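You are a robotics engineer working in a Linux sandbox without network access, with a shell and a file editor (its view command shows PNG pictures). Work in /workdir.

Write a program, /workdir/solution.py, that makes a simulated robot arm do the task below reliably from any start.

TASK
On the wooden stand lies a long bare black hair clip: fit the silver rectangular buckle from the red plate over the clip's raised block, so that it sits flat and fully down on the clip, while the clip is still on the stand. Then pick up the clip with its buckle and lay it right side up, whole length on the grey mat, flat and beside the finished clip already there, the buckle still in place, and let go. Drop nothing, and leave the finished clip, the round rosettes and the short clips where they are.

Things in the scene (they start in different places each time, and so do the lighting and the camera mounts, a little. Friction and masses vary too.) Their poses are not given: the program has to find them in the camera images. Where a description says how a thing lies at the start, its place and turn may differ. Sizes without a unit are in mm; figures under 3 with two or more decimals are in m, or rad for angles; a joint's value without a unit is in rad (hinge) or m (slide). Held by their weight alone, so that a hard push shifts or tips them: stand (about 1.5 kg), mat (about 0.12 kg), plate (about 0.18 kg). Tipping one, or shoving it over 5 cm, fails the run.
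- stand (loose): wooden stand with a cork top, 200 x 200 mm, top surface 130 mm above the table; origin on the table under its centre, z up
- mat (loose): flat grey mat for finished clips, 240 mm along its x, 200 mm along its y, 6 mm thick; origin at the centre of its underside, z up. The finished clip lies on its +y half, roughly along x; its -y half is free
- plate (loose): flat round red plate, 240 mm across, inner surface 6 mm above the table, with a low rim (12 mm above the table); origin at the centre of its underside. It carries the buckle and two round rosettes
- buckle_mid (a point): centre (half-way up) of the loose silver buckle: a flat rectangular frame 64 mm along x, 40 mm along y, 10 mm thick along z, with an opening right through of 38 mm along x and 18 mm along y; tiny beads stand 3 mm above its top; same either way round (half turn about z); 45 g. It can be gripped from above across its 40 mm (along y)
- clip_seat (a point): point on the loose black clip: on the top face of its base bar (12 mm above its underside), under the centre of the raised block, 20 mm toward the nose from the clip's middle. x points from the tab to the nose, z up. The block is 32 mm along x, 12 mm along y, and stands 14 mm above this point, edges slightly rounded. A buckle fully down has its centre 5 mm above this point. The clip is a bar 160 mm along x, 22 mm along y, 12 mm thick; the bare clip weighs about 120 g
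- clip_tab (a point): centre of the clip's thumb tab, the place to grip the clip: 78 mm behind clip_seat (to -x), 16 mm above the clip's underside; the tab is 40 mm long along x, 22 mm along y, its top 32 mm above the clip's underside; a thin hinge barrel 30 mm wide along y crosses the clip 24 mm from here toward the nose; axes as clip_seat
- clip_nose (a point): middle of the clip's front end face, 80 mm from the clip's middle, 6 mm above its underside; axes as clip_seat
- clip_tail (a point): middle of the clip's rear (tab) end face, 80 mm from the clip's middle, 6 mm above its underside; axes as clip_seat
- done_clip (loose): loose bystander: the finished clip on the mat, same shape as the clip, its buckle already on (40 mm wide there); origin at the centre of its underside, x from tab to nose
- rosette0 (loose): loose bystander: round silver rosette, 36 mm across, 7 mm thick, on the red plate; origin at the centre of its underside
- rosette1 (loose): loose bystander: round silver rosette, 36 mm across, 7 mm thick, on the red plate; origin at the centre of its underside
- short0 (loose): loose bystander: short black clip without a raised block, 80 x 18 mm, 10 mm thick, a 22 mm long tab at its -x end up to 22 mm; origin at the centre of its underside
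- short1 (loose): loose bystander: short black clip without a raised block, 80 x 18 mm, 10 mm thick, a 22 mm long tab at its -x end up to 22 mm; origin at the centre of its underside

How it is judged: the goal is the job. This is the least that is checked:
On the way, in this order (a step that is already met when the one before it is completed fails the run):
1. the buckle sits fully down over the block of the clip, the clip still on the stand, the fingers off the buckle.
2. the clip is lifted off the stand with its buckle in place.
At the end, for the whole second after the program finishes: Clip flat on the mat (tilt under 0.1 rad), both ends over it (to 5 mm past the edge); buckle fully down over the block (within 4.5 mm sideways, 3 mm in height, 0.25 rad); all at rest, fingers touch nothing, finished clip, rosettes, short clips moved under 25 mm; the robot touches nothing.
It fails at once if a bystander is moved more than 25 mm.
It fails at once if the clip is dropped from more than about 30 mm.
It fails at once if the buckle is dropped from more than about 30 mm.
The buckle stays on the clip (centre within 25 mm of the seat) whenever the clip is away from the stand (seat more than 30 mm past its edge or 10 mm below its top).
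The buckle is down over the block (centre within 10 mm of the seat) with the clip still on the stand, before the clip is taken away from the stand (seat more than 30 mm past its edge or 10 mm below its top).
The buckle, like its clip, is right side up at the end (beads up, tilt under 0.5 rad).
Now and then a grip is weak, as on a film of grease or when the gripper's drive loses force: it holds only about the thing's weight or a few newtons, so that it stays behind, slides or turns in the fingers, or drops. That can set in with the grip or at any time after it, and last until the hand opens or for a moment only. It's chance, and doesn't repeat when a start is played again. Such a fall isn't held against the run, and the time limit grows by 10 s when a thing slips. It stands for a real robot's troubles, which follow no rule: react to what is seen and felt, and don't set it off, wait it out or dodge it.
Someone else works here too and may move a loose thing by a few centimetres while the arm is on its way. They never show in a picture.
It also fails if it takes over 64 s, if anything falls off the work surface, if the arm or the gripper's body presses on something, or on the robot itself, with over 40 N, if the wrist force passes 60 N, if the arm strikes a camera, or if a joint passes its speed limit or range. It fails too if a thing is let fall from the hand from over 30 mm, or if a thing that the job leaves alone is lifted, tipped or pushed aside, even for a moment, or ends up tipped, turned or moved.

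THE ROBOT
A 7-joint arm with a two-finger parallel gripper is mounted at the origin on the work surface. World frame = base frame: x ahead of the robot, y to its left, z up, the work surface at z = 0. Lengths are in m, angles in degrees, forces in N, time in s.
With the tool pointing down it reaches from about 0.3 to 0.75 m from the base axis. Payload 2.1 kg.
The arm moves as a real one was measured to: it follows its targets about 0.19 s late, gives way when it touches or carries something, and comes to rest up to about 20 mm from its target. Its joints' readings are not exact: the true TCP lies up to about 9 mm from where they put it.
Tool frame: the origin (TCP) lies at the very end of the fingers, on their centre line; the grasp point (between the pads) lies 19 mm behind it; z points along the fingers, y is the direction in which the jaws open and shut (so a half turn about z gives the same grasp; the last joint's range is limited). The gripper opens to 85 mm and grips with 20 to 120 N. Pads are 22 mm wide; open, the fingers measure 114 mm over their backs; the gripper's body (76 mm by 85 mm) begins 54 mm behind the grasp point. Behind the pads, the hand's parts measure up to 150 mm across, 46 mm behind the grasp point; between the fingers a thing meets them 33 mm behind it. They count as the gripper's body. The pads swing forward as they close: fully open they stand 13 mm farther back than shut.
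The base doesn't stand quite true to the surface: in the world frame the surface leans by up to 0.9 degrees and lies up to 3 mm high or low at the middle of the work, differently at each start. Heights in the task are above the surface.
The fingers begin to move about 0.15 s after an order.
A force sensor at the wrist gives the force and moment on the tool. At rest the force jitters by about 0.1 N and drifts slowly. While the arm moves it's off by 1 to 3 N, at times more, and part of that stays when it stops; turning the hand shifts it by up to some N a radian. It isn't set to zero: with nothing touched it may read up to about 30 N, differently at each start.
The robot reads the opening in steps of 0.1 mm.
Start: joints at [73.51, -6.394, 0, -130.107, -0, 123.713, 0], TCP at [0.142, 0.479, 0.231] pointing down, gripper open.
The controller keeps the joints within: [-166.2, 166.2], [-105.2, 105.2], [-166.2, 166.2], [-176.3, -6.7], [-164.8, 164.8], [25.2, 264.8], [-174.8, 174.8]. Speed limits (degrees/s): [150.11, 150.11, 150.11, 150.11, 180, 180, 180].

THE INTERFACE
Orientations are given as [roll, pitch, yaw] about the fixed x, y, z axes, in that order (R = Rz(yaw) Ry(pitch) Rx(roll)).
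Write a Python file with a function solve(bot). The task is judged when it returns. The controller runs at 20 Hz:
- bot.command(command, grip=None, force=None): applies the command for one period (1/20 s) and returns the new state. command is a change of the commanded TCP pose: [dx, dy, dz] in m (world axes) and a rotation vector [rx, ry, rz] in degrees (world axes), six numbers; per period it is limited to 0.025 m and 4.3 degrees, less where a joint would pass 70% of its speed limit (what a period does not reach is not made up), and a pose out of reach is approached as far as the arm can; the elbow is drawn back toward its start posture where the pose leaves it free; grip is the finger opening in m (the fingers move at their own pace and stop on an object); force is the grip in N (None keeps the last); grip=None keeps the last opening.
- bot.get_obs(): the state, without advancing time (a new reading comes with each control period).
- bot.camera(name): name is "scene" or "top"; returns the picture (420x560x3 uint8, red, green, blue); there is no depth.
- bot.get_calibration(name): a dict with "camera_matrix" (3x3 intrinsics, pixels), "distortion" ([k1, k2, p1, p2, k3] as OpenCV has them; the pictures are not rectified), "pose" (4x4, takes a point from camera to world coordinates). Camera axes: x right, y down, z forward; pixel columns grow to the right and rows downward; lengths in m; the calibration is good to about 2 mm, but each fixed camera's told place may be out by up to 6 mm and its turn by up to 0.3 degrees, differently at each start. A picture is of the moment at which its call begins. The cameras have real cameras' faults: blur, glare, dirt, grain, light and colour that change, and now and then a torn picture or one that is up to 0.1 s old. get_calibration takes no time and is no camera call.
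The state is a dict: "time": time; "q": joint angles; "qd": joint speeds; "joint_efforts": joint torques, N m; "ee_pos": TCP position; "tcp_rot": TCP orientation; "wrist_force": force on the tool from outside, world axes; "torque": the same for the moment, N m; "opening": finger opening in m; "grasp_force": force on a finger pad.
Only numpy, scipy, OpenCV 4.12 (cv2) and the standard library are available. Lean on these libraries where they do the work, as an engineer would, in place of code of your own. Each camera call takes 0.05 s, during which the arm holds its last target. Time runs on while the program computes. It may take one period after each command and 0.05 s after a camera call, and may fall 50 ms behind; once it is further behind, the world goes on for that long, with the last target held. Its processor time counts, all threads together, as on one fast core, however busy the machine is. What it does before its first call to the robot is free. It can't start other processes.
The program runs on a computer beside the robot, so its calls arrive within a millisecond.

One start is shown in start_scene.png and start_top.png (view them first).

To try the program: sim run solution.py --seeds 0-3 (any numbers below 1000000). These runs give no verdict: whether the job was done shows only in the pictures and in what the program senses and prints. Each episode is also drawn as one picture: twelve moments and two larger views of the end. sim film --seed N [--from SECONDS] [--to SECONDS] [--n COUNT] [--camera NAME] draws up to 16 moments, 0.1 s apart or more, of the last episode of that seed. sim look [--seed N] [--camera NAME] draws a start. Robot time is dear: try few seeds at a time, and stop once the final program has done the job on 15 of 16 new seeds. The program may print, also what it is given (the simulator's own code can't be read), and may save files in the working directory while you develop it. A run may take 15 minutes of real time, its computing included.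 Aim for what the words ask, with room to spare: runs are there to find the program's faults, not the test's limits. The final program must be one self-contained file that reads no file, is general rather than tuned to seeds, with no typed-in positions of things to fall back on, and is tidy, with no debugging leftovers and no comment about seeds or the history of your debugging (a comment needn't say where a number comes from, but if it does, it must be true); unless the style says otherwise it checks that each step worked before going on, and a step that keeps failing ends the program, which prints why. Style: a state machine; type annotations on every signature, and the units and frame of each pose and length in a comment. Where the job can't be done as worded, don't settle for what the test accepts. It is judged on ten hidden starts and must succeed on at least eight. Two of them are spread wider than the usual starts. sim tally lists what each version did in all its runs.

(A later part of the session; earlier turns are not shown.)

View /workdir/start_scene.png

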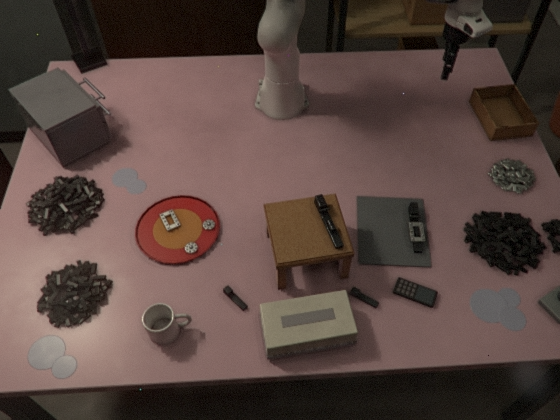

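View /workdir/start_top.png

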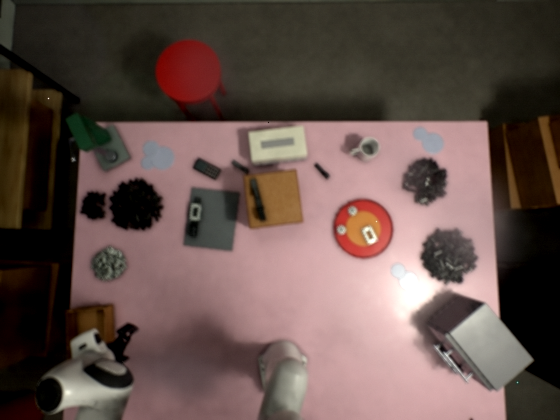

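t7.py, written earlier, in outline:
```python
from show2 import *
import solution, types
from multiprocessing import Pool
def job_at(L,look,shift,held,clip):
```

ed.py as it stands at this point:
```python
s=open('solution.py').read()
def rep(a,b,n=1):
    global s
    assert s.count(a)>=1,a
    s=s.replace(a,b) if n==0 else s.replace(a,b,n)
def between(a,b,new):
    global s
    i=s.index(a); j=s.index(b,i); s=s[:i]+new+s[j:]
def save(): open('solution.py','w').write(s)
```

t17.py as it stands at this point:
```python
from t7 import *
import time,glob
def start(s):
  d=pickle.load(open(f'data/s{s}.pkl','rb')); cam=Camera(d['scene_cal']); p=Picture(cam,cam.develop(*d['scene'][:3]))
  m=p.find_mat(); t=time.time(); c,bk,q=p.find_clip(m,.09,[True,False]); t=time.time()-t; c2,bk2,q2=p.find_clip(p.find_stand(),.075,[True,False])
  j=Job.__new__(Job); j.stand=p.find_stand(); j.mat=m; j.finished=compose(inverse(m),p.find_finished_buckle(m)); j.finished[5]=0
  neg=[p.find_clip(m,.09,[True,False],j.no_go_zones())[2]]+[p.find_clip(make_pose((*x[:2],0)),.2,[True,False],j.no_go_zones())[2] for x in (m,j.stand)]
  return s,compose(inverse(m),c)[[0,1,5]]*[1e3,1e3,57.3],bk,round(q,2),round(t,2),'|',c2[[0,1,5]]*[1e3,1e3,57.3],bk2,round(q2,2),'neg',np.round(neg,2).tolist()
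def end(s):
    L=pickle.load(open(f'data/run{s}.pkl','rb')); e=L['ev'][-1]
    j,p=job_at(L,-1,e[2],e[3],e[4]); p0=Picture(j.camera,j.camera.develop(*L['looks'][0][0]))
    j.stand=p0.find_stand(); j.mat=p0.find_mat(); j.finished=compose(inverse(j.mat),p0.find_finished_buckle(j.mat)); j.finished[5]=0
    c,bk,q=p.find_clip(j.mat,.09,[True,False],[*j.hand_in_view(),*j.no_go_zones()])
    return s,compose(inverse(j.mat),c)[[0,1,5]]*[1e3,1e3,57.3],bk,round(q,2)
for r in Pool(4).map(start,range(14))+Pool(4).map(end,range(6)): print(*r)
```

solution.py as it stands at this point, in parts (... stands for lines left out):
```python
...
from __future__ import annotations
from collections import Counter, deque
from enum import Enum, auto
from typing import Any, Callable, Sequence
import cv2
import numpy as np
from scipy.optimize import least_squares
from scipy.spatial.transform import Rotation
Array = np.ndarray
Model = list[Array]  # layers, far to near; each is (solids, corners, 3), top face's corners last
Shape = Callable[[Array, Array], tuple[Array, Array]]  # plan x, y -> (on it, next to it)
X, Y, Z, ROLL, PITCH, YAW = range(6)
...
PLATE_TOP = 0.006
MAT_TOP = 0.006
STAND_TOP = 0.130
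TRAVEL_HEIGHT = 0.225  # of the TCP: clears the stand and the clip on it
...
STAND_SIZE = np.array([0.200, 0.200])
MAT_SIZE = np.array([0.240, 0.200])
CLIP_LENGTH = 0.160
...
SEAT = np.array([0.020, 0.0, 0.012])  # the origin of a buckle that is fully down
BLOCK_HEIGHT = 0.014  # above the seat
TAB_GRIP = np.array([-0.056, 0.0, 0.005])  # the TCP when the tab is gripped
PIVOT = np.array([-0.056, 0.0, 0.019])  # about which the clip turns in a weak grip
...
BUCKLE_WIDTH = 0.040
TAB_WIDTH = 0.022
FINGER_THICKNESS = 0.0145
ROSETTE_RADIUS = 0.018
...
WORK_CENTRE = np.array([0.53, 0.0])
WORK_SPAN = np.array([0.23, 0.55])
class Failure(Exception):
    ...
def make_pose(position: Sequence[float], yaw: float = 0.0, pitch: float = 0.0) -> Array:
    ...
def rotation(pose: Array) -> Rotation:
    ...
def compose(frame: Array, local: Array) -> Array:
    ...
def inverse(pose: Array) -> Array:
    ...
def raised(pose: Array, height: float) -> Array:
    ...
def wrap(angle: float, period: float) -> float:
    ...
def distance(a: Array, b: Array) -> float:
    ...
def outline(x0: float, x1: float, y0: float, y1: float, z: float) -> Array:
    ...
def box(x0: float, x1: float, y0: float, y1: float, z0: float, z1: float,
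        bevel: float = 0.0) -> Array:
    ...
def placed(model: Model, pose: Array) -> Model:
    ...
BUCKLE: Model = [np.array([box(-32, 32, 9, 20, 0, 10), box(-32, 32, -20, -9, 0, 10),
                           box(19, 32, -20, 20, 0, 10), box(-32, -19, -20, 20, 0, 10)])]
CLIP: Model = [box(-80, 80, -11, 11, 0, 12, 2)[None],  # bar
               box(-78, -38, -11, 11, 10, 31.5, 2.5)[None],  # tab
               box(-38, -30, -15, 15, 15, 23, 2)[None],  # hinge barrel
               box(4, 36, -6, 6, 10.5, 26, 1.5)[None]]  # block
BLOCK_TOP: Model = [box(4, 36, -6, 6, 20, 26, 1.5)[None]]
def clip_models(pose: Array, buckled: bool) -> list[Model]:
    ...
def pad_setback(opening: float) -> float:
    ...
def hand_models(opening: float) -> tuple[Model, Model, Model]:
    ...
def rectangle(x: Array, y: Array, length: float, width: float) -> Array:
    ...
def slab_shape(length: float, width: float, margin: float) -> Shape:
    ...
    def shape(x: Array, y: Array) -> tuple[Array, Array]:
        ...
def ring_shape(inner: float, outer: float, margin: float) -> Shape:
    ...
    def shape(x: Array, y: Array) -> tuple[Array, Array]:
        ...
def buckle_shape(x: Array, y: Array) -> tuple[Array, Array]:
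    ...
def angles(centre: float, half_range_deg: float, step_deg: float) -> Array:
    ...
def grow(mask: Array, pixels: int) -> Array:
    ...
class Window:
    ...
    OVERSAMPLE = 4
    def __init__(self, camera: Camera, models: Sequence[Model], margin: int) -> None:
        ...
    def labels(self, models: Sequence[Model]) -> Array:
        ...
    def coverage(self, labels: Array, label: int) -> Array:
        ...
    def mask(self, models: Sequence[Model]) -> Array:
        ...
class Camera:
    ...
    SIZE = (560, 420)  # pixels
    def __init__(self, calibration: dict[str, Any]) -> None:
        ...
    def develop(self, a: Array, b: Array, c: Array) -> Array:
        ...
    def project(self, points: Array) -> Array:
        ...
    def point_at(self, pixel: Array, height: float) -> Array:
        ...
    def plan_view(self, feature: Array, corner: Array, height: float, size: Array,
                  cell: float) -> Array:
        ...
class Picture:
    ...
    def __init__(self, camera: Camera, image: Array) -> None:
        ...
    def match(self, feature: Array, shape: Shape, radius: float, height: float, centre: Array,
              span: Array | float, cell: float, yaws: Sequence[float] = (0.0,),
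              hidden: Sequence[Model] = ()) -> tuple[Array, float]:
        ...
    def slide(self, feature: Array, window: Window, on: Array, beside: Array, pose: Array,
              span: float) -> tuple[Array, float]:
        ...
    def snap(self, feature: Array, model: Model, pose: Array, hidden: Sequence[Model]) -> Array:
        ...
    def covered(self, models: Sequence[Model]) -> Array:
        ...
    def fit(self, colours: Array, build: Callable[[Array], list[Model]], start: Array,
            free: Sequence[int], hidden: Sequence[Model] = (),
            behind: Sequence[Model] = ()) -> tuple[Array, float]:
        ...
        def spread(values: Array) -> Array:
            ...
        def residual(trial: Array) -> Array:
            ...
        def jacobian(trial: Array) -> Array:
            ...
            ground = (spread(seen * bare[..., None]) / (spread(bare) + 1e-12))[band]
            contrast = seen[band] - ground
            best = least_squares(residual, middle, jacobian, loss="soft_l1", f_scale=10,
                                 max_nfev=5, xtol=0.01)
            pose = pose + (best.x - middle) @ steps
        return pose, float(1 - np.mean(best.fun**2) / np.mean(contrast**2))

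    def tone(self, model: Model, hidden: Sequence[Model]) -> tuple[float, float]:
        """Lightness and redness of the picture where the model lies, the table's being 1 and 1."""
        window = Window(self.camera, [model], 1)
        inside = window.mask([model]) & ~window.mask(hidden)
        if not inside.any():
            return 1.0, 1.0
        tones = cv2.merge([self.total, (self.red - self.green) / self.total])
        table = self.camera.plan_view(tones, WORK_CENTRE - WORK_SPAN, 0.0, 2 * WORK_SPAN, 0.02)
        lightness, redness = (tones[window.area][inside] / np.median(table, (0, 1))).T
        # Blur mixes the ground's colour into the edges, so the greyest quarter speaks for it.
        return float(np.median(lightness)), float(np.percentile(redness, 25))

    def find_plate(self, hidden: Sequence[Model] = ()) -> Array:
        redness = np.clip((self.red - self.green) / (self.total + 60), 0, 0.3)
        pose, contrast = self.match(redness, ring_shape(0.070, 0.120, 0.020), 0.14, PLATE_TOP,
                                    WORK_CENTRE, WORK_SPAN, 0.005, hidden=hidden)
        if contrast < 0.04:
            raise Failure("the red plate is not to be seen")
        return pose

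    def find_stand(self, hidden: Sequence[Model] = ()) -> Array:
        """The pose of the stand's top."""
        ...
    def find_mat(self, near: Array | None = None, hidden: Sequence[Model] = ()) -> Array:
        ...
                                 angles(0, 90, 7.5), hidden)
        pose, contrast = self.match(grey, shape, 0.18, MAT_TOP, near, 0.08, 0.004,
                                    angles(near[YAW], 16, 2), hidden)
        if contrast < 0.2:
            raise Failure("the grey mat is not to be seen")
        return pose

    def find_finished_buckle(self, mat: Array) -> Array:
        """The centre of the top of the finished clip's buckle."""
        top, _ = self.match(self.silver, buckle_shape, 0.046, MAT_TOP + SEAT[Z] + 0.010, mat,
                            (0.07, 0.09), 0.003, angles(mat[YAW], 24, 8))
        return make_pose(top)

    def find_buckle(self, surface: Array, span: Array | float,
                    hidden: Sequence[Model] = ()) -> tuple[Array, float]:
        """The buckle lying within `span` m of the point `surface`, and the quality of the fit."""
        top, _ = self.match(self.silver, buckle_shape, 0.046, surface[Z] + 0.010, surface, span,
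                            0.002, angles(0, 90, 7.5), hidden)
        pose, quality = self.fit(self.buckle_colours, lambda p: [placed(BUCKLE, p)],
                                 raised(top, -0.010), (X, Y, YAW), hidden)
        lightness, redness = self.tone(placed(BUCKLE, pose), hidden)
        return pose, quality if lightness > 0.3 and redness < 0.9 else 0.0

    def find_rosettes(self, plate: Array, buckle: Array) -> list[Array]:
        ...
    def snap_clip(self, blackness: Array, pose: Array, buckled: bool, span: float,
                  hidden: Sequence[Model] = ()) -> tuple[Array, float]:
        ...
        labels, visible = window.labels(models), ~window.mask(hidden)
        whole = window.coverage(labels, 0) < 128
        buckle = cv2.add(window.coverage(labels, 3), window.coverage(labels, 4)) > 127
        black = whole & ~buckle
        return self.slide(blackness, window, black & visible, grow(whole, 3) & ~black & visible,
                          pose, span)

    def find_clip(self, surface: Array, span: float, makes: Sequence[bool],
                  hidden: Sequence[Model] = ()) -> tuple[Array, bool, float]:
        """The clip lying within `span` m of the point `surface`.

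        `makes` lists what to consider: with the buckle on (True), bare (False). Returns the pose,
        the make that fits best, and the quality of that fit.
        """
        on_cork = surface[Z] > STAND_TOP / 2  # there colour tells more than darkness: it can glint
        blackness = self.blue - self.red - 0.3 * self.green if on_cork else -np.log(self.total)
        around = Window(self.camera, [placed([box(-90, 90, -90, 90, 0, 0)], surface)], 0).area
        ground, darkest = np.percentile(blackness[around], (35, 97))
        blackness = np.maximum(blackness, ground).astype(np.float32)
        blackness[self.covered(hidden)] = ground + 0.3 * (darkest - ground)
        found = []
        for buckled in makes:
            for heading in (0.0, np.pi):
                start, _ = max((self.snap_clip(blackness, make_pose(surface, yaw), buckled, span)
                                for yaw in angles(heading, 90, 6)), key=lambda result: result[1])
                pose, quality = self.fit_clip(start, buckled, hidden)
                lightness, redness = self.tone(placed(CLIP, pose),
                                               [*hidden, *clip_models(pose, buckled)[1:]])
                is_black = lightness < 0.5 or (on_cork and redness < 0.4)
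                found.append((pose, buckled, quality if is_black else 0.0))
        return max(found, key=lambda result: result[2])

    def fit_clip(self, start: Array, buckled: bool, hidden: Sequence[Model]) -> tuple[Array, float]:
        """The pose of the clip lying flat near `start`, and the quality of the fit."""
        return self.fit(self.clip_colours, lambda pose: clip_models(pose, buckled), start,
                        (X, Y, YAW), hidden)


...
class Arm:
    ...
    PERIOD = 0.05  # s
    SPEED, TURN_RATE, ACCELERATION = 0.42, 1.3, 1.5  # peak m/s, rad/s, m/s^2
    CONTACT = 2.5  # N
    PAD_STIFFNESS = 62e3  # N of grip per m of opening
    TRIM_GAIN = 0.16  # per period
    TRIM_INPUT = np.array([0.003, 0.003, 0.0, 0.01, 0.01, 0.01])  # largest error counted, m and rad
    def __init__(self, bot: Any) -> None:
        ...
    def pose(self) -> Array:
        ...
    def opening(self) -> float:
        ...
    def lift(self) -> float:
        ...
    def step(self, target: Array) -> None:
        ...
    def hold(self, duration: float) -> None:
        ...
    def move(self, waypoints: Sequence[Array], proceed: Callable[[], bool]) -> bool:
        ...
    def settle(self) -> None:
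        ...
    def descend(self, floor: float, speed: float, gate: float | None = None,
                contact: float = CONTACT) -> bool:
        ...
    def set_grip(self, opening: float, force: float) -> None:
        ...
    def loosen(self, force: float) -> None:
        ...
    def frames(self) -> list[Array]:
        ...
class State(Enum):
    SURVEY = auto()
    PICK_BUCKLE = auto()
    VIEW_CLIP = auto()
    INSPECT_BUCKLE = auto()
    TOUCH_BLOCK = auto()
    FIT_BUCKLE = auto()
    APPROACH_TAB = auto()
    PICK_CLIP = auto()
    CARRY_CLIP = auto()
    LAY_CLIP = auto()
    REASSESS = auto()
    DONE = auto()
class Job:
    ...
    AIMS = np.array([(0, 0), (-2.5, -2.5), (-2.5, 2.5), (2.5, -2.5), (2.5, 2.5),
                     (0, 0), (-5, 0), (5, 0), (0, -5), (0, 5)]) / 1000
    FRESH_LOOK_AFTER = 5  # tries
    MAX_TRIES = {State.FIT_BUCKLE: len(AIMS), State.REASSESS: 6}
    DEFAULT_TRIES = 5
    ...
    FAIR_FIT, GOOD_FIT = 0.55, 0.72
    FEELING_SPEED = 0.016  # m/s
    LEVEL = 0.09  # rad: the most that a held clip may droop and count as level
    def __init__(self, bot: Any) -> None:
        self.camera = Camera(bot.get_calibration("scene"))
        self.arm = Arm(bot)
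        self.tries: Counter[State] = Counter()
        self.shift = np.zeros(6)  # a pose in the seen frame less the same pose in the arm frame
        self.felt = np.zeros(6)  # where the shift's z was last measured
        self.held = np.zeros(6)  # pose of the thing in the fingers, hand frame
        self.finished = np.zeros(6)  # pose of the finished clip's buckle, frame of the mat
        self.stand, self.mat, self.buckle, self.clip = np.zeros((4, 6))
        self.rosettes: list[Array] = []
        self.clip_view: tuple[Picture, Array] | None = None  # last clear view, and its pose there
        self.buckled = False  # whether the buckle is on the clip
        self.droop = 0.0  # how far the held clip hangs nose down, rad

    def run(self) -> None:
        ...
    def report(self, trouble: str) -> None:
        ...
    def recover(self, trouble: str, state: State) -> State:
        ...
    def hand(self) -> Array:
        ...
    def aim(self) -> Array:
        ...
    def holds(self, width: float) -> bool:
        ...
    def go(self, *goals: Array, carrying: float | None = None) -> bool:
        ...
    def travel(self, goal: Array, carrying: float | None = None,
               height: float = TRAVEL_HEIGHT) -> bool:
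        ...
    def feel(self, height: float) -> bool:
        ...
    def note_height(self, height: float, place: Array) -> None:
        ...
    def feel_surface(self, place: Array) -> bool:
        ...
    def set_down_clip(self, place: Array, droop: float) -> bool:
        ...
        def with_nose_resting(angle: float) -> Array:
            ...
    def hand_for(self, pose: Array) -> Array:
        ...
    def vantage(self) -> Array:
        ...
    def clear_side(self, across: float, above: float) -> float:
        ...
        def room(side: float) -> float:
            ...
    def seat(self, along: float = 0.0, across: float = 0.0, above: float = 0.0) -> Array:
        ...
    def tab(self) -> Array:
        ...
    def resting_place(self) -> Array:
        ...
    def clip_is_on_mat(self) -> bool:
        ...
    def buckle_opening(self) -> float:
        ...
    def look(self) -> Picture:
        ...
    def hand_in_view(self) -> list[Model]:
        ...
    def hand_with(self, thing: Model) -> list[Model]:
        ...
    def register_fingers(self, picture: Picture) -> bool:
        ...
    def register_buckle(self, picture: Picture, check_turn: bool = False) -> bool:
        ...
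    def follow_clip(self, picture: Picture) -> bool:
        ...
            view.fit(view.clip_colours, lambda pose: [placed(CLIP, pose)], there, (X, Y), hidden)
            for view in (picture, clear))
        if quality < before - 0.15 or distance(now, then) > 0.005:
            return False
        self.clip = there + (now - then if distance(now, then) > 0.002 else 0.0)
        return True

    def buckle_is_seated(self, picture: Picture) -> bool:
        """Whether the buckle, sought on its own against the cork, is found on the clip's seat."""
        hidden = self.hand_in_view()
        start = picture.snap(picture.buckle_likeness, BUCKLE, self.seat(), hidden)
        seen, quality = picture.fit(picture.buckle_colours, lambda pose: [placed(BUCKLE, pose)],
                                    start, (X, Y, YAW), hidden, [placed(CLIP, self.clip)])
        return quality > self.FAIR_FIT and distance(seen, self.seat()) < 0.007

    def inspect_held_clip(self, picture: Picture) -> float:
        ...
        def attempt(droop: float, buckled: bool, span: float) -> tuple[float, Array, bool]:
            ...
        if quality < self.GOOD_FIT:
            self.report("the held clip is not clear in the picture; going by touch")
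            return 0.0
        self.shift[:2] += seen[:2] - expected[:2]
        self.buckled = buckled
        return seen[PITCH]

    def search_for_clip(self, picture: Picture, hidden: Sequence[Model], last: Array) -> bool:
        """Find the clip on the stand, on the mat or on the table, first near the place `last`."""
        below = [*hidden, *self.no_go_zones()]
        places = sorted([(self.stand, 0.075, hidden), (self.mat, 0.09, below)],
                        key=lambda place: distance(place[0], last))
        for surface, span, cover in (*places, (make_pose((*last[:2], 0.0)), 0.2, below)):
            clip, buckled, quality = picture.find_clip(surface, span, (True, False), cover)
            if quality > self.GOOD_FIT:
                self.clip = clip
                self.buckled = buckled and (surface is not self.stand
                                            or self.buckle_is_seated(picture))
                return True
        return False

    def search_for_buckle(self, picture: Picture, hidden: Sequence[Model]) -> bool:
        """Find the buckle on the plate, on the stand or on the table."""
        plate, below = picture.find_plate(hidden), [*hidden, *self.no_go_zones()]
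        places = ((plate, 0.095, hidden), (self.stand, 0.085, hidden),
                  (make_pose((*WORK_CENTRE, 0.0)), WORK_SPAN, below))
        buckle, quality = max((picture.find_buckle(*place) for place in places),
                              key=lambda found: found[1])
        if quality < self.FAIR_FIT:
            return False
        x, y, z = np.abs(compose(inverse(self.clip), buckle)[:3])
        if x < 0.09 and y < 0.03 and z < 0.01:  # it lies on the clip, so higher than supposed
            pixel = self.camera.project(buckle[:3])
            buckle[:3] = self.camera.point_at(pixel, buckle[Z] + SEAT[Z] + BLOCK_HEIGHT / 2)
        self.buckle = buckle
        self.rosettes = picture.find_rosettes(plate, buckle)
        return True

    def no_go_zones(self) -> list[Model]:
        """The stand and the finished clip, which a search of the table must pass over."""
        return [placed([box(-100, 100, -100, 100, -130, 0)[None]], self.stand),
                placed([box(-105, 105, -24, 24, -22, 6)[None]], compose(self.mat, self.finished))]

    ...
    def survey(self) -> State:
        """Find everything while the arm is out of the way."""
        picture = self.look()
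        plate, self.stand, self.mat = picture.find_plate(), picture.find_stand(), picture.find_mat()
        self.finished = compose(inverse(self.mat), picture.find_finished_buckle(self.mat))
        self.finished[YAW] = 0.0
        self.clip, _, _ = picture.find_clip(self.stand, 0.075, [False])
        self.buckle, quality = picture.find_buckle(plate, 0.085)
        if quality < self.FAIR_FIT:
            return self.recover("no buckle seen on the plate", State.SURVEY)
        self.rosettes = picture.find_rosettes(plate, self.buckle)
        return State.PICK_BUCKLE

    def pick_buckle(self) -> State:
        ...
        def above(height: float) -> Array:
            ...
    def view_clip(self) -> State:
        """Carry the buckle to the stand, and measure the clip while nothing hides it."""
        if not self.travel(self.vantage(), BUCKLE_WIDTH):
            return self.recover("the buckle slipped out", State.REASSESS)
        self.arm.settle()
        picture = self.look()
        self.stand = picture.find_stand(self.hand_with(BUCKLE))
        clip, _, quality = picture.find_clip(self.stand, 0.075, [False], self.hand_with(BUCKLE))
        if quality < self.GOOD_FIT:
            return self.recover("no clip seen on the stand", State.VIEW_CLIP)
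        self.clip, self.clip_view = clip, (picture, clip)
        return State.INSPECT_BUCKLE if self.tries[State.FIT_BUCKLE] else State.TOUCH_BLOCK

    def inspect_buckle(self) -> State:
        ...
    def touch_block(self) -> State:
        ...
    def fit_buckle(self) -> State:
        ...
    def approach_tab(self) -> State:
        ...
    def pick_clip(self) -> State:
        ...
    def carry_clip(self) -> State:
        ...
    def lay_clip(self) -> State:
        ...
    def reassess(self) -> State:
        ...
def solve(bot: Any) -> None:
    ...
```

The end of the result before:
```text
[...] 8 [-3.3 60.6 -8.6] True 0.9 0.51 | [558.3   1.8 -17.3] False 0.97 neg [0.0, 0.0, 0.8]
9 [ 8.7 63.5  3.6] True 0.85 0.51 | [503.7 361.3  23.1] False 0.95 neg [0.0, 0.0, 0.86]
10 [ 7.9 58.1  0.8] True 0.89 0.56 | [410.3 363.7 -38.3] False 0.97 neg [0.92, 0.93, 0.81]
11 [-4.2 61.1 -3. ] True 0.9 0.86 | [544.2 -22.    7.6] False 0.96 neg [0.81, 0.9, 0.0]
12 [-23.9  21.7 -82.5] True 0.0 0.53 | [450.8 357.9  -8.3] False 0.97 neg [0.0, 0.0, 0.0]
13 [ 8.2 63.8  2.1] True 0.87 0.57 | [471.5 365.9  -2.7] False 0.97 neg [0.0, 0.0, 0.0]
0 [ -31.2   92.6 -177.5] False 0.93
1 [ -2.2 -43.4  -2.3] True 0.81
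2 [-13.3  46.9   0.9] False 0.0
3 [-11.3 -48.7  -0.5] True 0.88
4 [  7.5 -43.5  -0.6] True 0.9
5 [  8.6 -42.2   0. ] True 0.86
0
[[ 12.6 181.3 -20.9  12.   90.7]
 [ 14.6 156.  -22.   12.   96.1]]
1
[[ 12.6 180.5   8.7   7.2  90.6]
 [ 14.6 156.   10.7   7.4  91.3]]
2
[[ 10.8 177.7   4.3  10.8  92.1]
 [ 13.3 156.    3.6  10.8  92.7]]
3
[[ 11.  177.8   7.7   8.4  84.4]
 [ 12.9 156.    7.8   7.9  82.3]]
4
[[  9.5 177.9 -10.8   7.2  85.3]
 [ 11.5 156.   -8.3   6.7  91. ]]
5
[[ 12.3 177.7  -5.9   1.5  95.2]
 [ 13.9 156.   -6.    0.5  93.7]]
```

```bash
cd /workdir; cat > t18.py <<'E'
from t7 import *
def go(a):
    kind,s=a
    if kind=='end':
        L=pickle.load(open(f'data/run{s}.pkl','rb')); e=L['ev'][-1]
        j,p=job_at(L,-1,e[2],e[3],e[4]); fr=L['looks'][-1][0]; p0=Picture(j.camera,j.camera.develop(*L['looks'][0][0])); hid=j.hand_in_view(); cam=j.camera
    else:
        d=pickle.load(open(f'data/s{s}.pkl','rb')); cam=Camera(d['scene_cal']); fr=d['scene'][:3]; p=p0=Picture(cam,cam.develop(*fr)); j=Job.__new__(Job); hid=[]
    j.stand=p0.find_stand(); j.mat=p0.find_mat(); j.finished=compose(inverse(j.mat),p0.find_finished_buckle(j.mat)); j.finished[5]=0
    if kind!='pos': hid+=j.no_go_zones()
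    sc=[];s0=p.snap_clip; p.snap_clip=lambda *a:(r:=s0(*a),sc.append(r[1]))[0]
    T=[];f0=p.fit_clip
    def f(st,b,h):
        r=f0(st,b,h); T.append(tile(cam,fr,dict(pose=r[0],models=clip_models(r[0],b),hidden=h),f'{kind}{s} ncc{max(sc):.2f} q{r[1]:.2f}',45,4,1)); sc.clear(); return r
    p.fit_clip=f; p.find_clip(j.mat,.09,[True,False],hid); return T
sheet(sum(Pool(4).map(go,[('end',0),('end',2),('pos',12),('neg',1),('neg',10),('end',3)]),[]),4)
E
OMP_NUM_THREADS=1 python3 t18.py
```

View /workdir/pics/z.png

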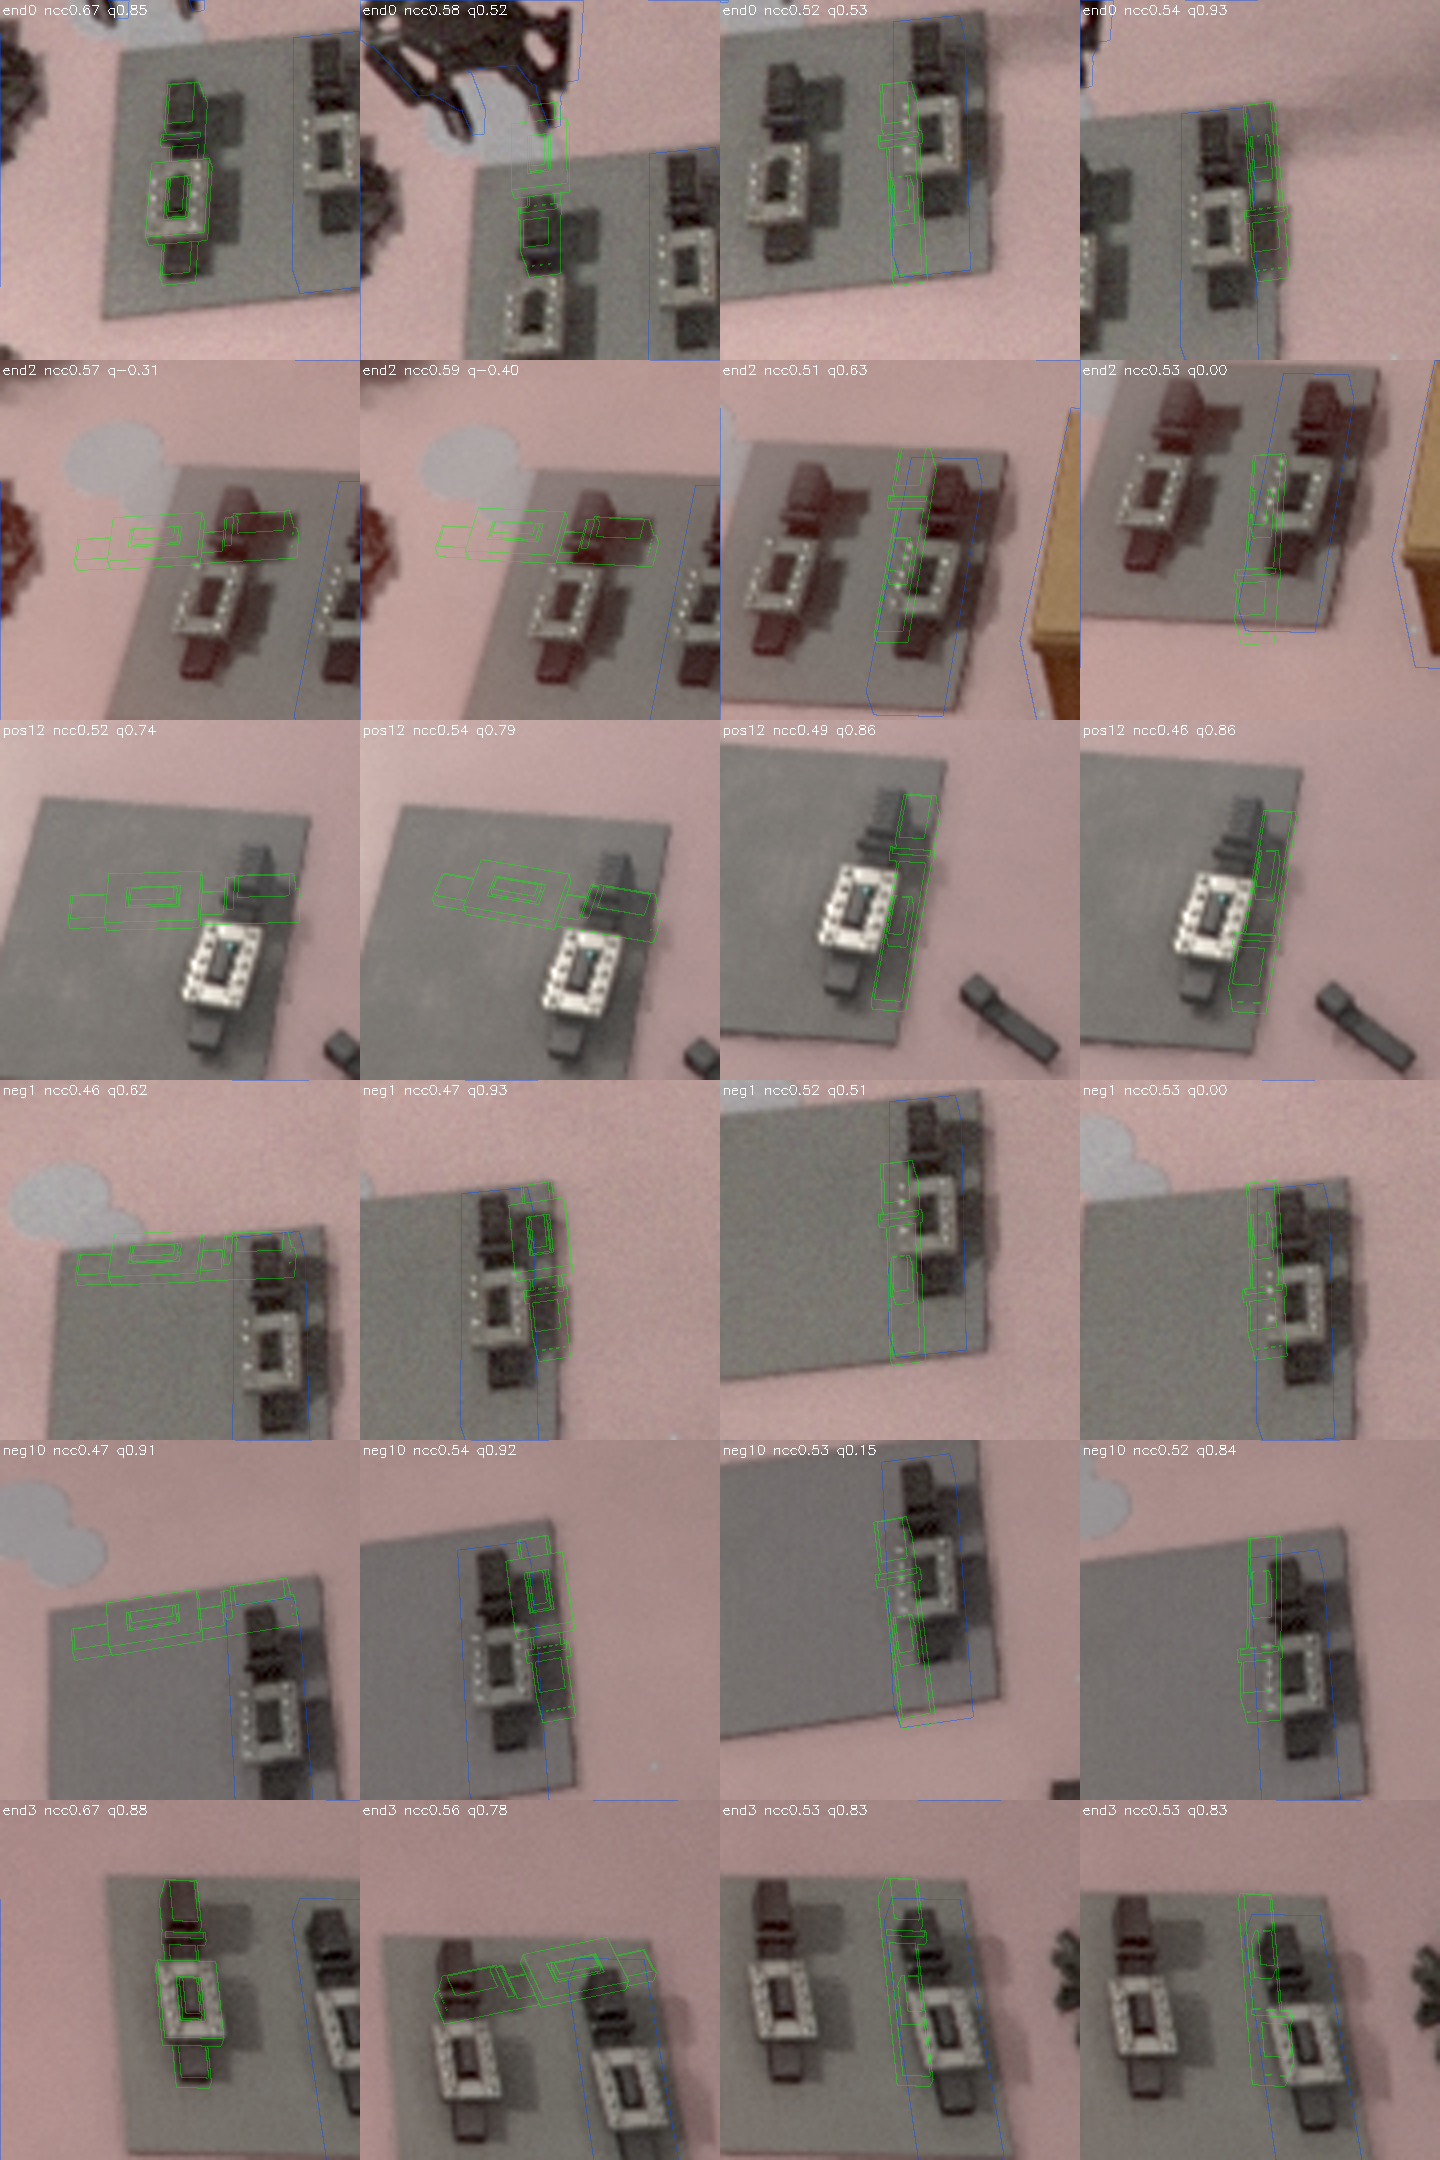

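```bash
cd /workdir; python3 - <<'E'
from ed import *
between("    def tone(","    def find_plate(",'''    def tone(self, model: Model, hidden: Sequence[Model]) -> tuple[float, float]:
        """The picture where the model lies: lightness and redness, or ones if it is hidden.

        Lightness is relative to the surroundings, redness to the table.
        """
        window = Window(self.camera, [model], 6)
        shape, visible = window.mask([model]), ~grow(window.mask(hidden), 1)
        inside, around = shape & visible, grow(shape, 6) & ~grow(shape, 2) & visible
        if inside.sum() < 0.6 * shape.sum() or not around.any():
            return 1.0, 1.0
        total, redness = self.total[window.area], (self.red - self.green) / self.total
        table = self.camera.plan_view(redness, WORK_CENTRE - WORK_SPAN, 0.0, 2 * WORK_SPAN, 0.02)
        # Blur mixes the ground's colour into the edges, so the greyest quarter speaks for it.
        return (float(np.median(total[inside]) / np.percentile(total[around], 65)),
                float(np.percentile(redness[window.area][inside], 25) / np.median(table)))

''')
between("    def find_clip(","    def fit_clip(",'''    def find_clip(self, surface: Array, span: float, buckled: bool,
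                  hidden: Sequence[Model] = ()) -> tuple[Array, float]:
        """The clip, buckled or bare, within `span` m of the point `surface`, and the fit's quality."""
        on_cork = surface[Z] > STAND_TOP / 2  # there hue tells more than darkness: black can glint
        if buckled:
            top, _ = self.match(self.silver, buckle_shape, 0.046, surface[Z] + SEAT[Z] + 0.010,
                                surface, span + SEAT[X], 0.002, angles(0, 90, 7.5), hidden)
        else:
            black = self.blue - self.red - 0.3 * self.green if on_cork else -np.log(self.total)
            top, _ = self.match(black, slab_shape(0.165, 0.026, 0.010), 0.096, surface[Z] + 0.018,
                                surface, span, 0.003, angles(0, 90, 5), hidden)
        to_origin = make_pose((-SEAT[X] if buckled else 0.0, 0.0, surface[Z] - top[Z]))
        starts = [compose(make_pose(top, top[YAW] + turn), to_origin) for turn in (0.0, np.pi)]
        pose, quality = max((self.fit_clip(start, buckled, hidden) for start in starts),
                            key=lambda result: result[1])
        for end in (box(-78, -38, -9, 9, 12, 30), box(56, 78, -9, 9, 4, 12)):
            lightness, redness = self.tone(placed([end[None]], pose), hidden)
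            if lightness > (0.85 if buckled else 0.55) and not (on_cork and redness < 0.5):
                return pose, 0.0
        return pose, quality

''')
between("    def search_for_clip(","    def search_for_buckle(",'''    def search_for_clip(self, picture: Picture, hidden: Sequence[Model], last: Array) -> bool:
        """Find the clip on the stand, on the mat or on the table, first near the place `last`."""
        below = [*hidden, *self.no_go_zones()]
        places = sorted([(self.stand, 0.075, hidden), (self.mat, 0.09, below)],
                        key=lambda place: distance(place[0], last))
        for surface, span, cover in (*places, (make_pose((*last[:2], 0.0)), 0.25, below)):
            for buckled in (True, False):
                clip, quality = picture.find_clip(surface, span, buckled, cover)
                if quality > self.GOOD_FIT:
                    self.clip, self.buckled = clip, buckled
                    return True
        return False

''')
rep("self.clip, _, _ = picture.find_clip(self.stand, 0.075, [False])","self.clip, _ = picture.find_clip(self.stand, 0.075, False)")
rep("clip, _, quality = picture.find_clip(self.stand, 0.075, [False], self","clip, quality = picture.find_clip(self.stand, 0.075, False, self")
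rep("box(-105, 105, -24, 24, -22, 6)","box(-112, 72, -26, 26, -22, 8)")
rep('''        self.finished = compose(inverse(self.mat), picture.find_finished_buckle(self.mat))
        self.finished[YAW] = 0.0
''','''        finished, _ = picture.find_clip(self.mat, 0.09, True)
        self.finished = compose(inverse(self.mat), finished)
''')
between("    def find_finished_buckle(","    def find_buckle(self, surface","")
rep("box(-112, 72, -26, 26, -22, 8)","box(-90, 90, -26, 26, 0, 32)")
rep("pose of the finished clip's buckle, frame","pose of the finished clip, frame")
save()
E
cat > t17.py <<'E'
from t7 import *
import time,glob
def setup(p0):
  j=Job.__new__(Job); j.stand=p0.find_stand(); j.mat=p0.find_mat(); f,q=p0.find_clip(j.mat,.09,True); j.finished=compose(inverse(j.mat),f); return j,q
def spy(p):
  log=[];t0=p.tone;p.tone=lambda *a:(r:=t0(*a),log.append(np.round(r,2).tolist()))[0]; return log
def start(s):
  d=pickle.load(open(f'data/s{s}.pkl','rb')); cam=Camera(d['scene_cal']); p=Picture(cam,cam.develop(*d['scene'][:3]))
  log=spy(p); j,q=setup(p); c2,q2=p.find_clip(j.stand,.075,False); log=log[:]
  neg=[p.find_clip(j.stand,.075,True)[1]]+[p.find_clip(x,sp,b,j.no_go_zones())[1] for b in (True,False) for x,sp in ((j.mat,.09),(make_pose((*j.mat[:2],0)),.25),(make_pose((*j.stand[:2],0)),.25))]
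  return s,j.finished[[0,1,5]]*[1e3,1e3,57.3],round(q,2),'|',c2[[0,1,5]]*[1e3,1e3,57.3],round(q2,2),log,'neg',np.round(neg,2).tolist()
def end(s):
    L=pickle.load(open(f'data/run{s}.pkl','rb')); e=L['ev'][-1]
    k,p=job_at(L,-1,e[2],e[3],e[4]); j,_=setup(Picture(k.camera,k.camera.develop(*L['looks'][0][0]))); log=spy(p)
    c,q=p.find_clip(j.mat,.09,True,[*k.hand_in_view(),*j.no_go_zones()]); q2=[p.find_clip(j.stand,.075,b,k.hand_in_view())[1] for b in (True,False)]
    r=[]
    for f in L['fits']:
      if f['who']=='buckle_is_seated':
        p=Picture(k.camera,k.camera.develop(*L['looks'][f['look']][0])); r=[round(p.find_clip(j.stand,.075,b,f['hidden'])[1],2) for b in (True,False)]
    return s,compose(inverse(j.mat),c)[[0,1,5]]*[1e3,1e3,57.3],round(q,2),log[:2],'empty stand',q2,'on stand',r
for r in Pool(4).map(start,range(14))+Pool(4).map(end,range(6)): print(*r)
E
OMP_NUM_THREADS=1 python3 t17.py
```

```text
0 [-4.1 61.5  4.8] 0.83 | [ 456.  -265.9  -25.2] 0.93 [[0.49, -0.21], [0.6, -0.27], [0.73, -0.1], [1.3, -0.2]] neg [0.0, 0.0, 0.0, 0.0, 0.0, 0.67, 0.27]
1 [-8.5 60.1  1.2] 0.87 | [447.5 321.1  24.7] 0.96 [[0.46, 0.55], [0.39, 0.54], [0.5, 0.2], [0.76, 0.08]] neg [0.0, 0.0, 0.0, 0.0, 0.0, 0.63, 0.68]
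2 [ 3.4 69.  -4.1] 0.88 | [ 543.  -106.2   36.3] 0.89 [[0.43, 1.87], [0.37, 1.72], [0.38, 1.43], [0.39, 0.13]] neg [0.0, 0.0, 0.36, 0.0, 0.0, 0.6, 0.0]
3 [10.8 59.6  4.1] 0.89 | [ 402.6 -348.7  -18.1] 0.92 [[0.43, 0.17], [0.57, 0.2], [0.37, 1.52], [0.33, 1.37]] neg [0.0, 0.0, 0.0, 0.0, 0.0, 0.76, 0.0]
4 [ 7.9 60.8  0.2] 0.91 | [483.2  16.8  35.8] 0.94 [[0.43, 0.67], [0.41, 0.49], [0.39, 0.47], [0.45, 0.06]] neg [0.0, 0.0, 0.57, 0.0, 0.0, 0.0, 0.0]
5 [-6.3 65.4  1.1] 0.82 | [521.5 302.6 -13.5] 0.97 [[0.37, 0.14], [0.31, 0.0], [0.35, 0.27], [0.35, 0.15]] neg [0.0, 0.0, 0.0, 0.0, 0.0, 0.0, 0.0]
6 [-2.4 60.5 -2.5] 0.89 | [532.9 345.4 -28.7] 0.97 [[0.51, 0.35], [0.54, 0.34], [0.49, 0.32], [0.46, 0.36]] neg [0.0, 0.0, 0.0, 0.0, 0.0, 0.0, 0.77]
7 [-7.6 61.3 -5.6] 0.88 | [439.1 415.6  41.2] 0.96 [[0.44, 0.0], [0.42, 0.2], [0.4, 0.25], [0.44, 0.26]] neg [0.0, 0.0, 0.0, 0.0, 0.0, 0.0, 0.74]
8 [-3.3 60.6 -8.6] 0.9 | [558.4   1.8 -17.3] 0.97 [[0.37, 0.12], [0.58, 0.07], [0.39, 0.37], [0.37, 0.18]] neg [0.0, 0.0, 0.0, 0.0, 0.0, 0.7, 0.0]
9 [ 8.7 63.5  3.6] 0.85 | [504.  361.4  23.1] 0.95 [[0.38, 0.4], [0.39, 0.42], [0.29, 0.46], [0.46, 0.39]] neg [0.0, 0.0, 0.0, 0.0, 0.0, 0.0, 0.0]
10 [ 7.9 58.1  0.5] 0.89 | [410.8 363.6 -38.3] 0.97 [[0.43, 0.47], [0.4, 0.27], [0.46, 0.11], [0.47, 0.0]] neg [0.0, 0.89, 0.0, 0.0, 0.0, 0.0, 0.79]
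11 [-4.3 61.1 -3.1] 0.9 | [544.2 -22.    7.6] 0.96 [[0.46, 0.35], [0.58, 0.35], [0.42, 0.42], [0.5, 0.41]] neg [0.0, 0.0, 0.0, 0.0, 0.0, 0.0, 0.0]
12 [ 9.  61.7 -4.5] 0.88 | [450.9 357.9  -8.3] 0.97 [[0.68, 0.1], [0.8, 0.16], [0.43, 0.22], [0.43, 0.21]] neg [0.0, 0.0, 0.0, 0.0, 0.0, 0.53, 0.75]
13 [ 7.8 63.6  2. ] 0.88 | [471.4 365.9  -2.7] 0.97 [[0.55, 0.7], [0.75, 0.37], [0.36, 0.3], [0.44, 0.22]] neg [0.0, 0.0, 0.0, 0.0, 0.0, 0.0, 0.78]
0 [ 19.8 -46.3  -1.4] 0.85 [[0.45, 0.31], [0.4, 0.59]] empty stand [0.0, 0.0] on stand [0.94, 0.64]
1 [ -2.2 -43.5  -2.3] 0.81 [[0.57, -0.22], [0.57, -0.22]] empty stand [0.0, 0.0] on stand [0.88, 0.0]
2 [  4.4 -33.6  -3.6] 0.85 [[0.55, 1.32], [0.45, 2.05]] empty stand [0.0, 0.0] on stand [0.87, 0.76]
3 [-11.3 -48.7  -0.4] 0.88 [[0.49, 0.75], [0.55, 0.42]] empty stand [0.0, 0.0] on stand [0.93, 0.79]
4 [  7.5 -43.5  -0.6] 0.9 [[0.44, 0.81], [0.45, 0.66]] empty stand [0.0, 0.0] on stand [0.85, 0.63]
5 [  8.5 -42.2  -0.1] 0.86 [[0.35, 0.22], [0.31, 0.15]] empty stand [0.0, 0.0] on stand [0.96, 0.83]
```

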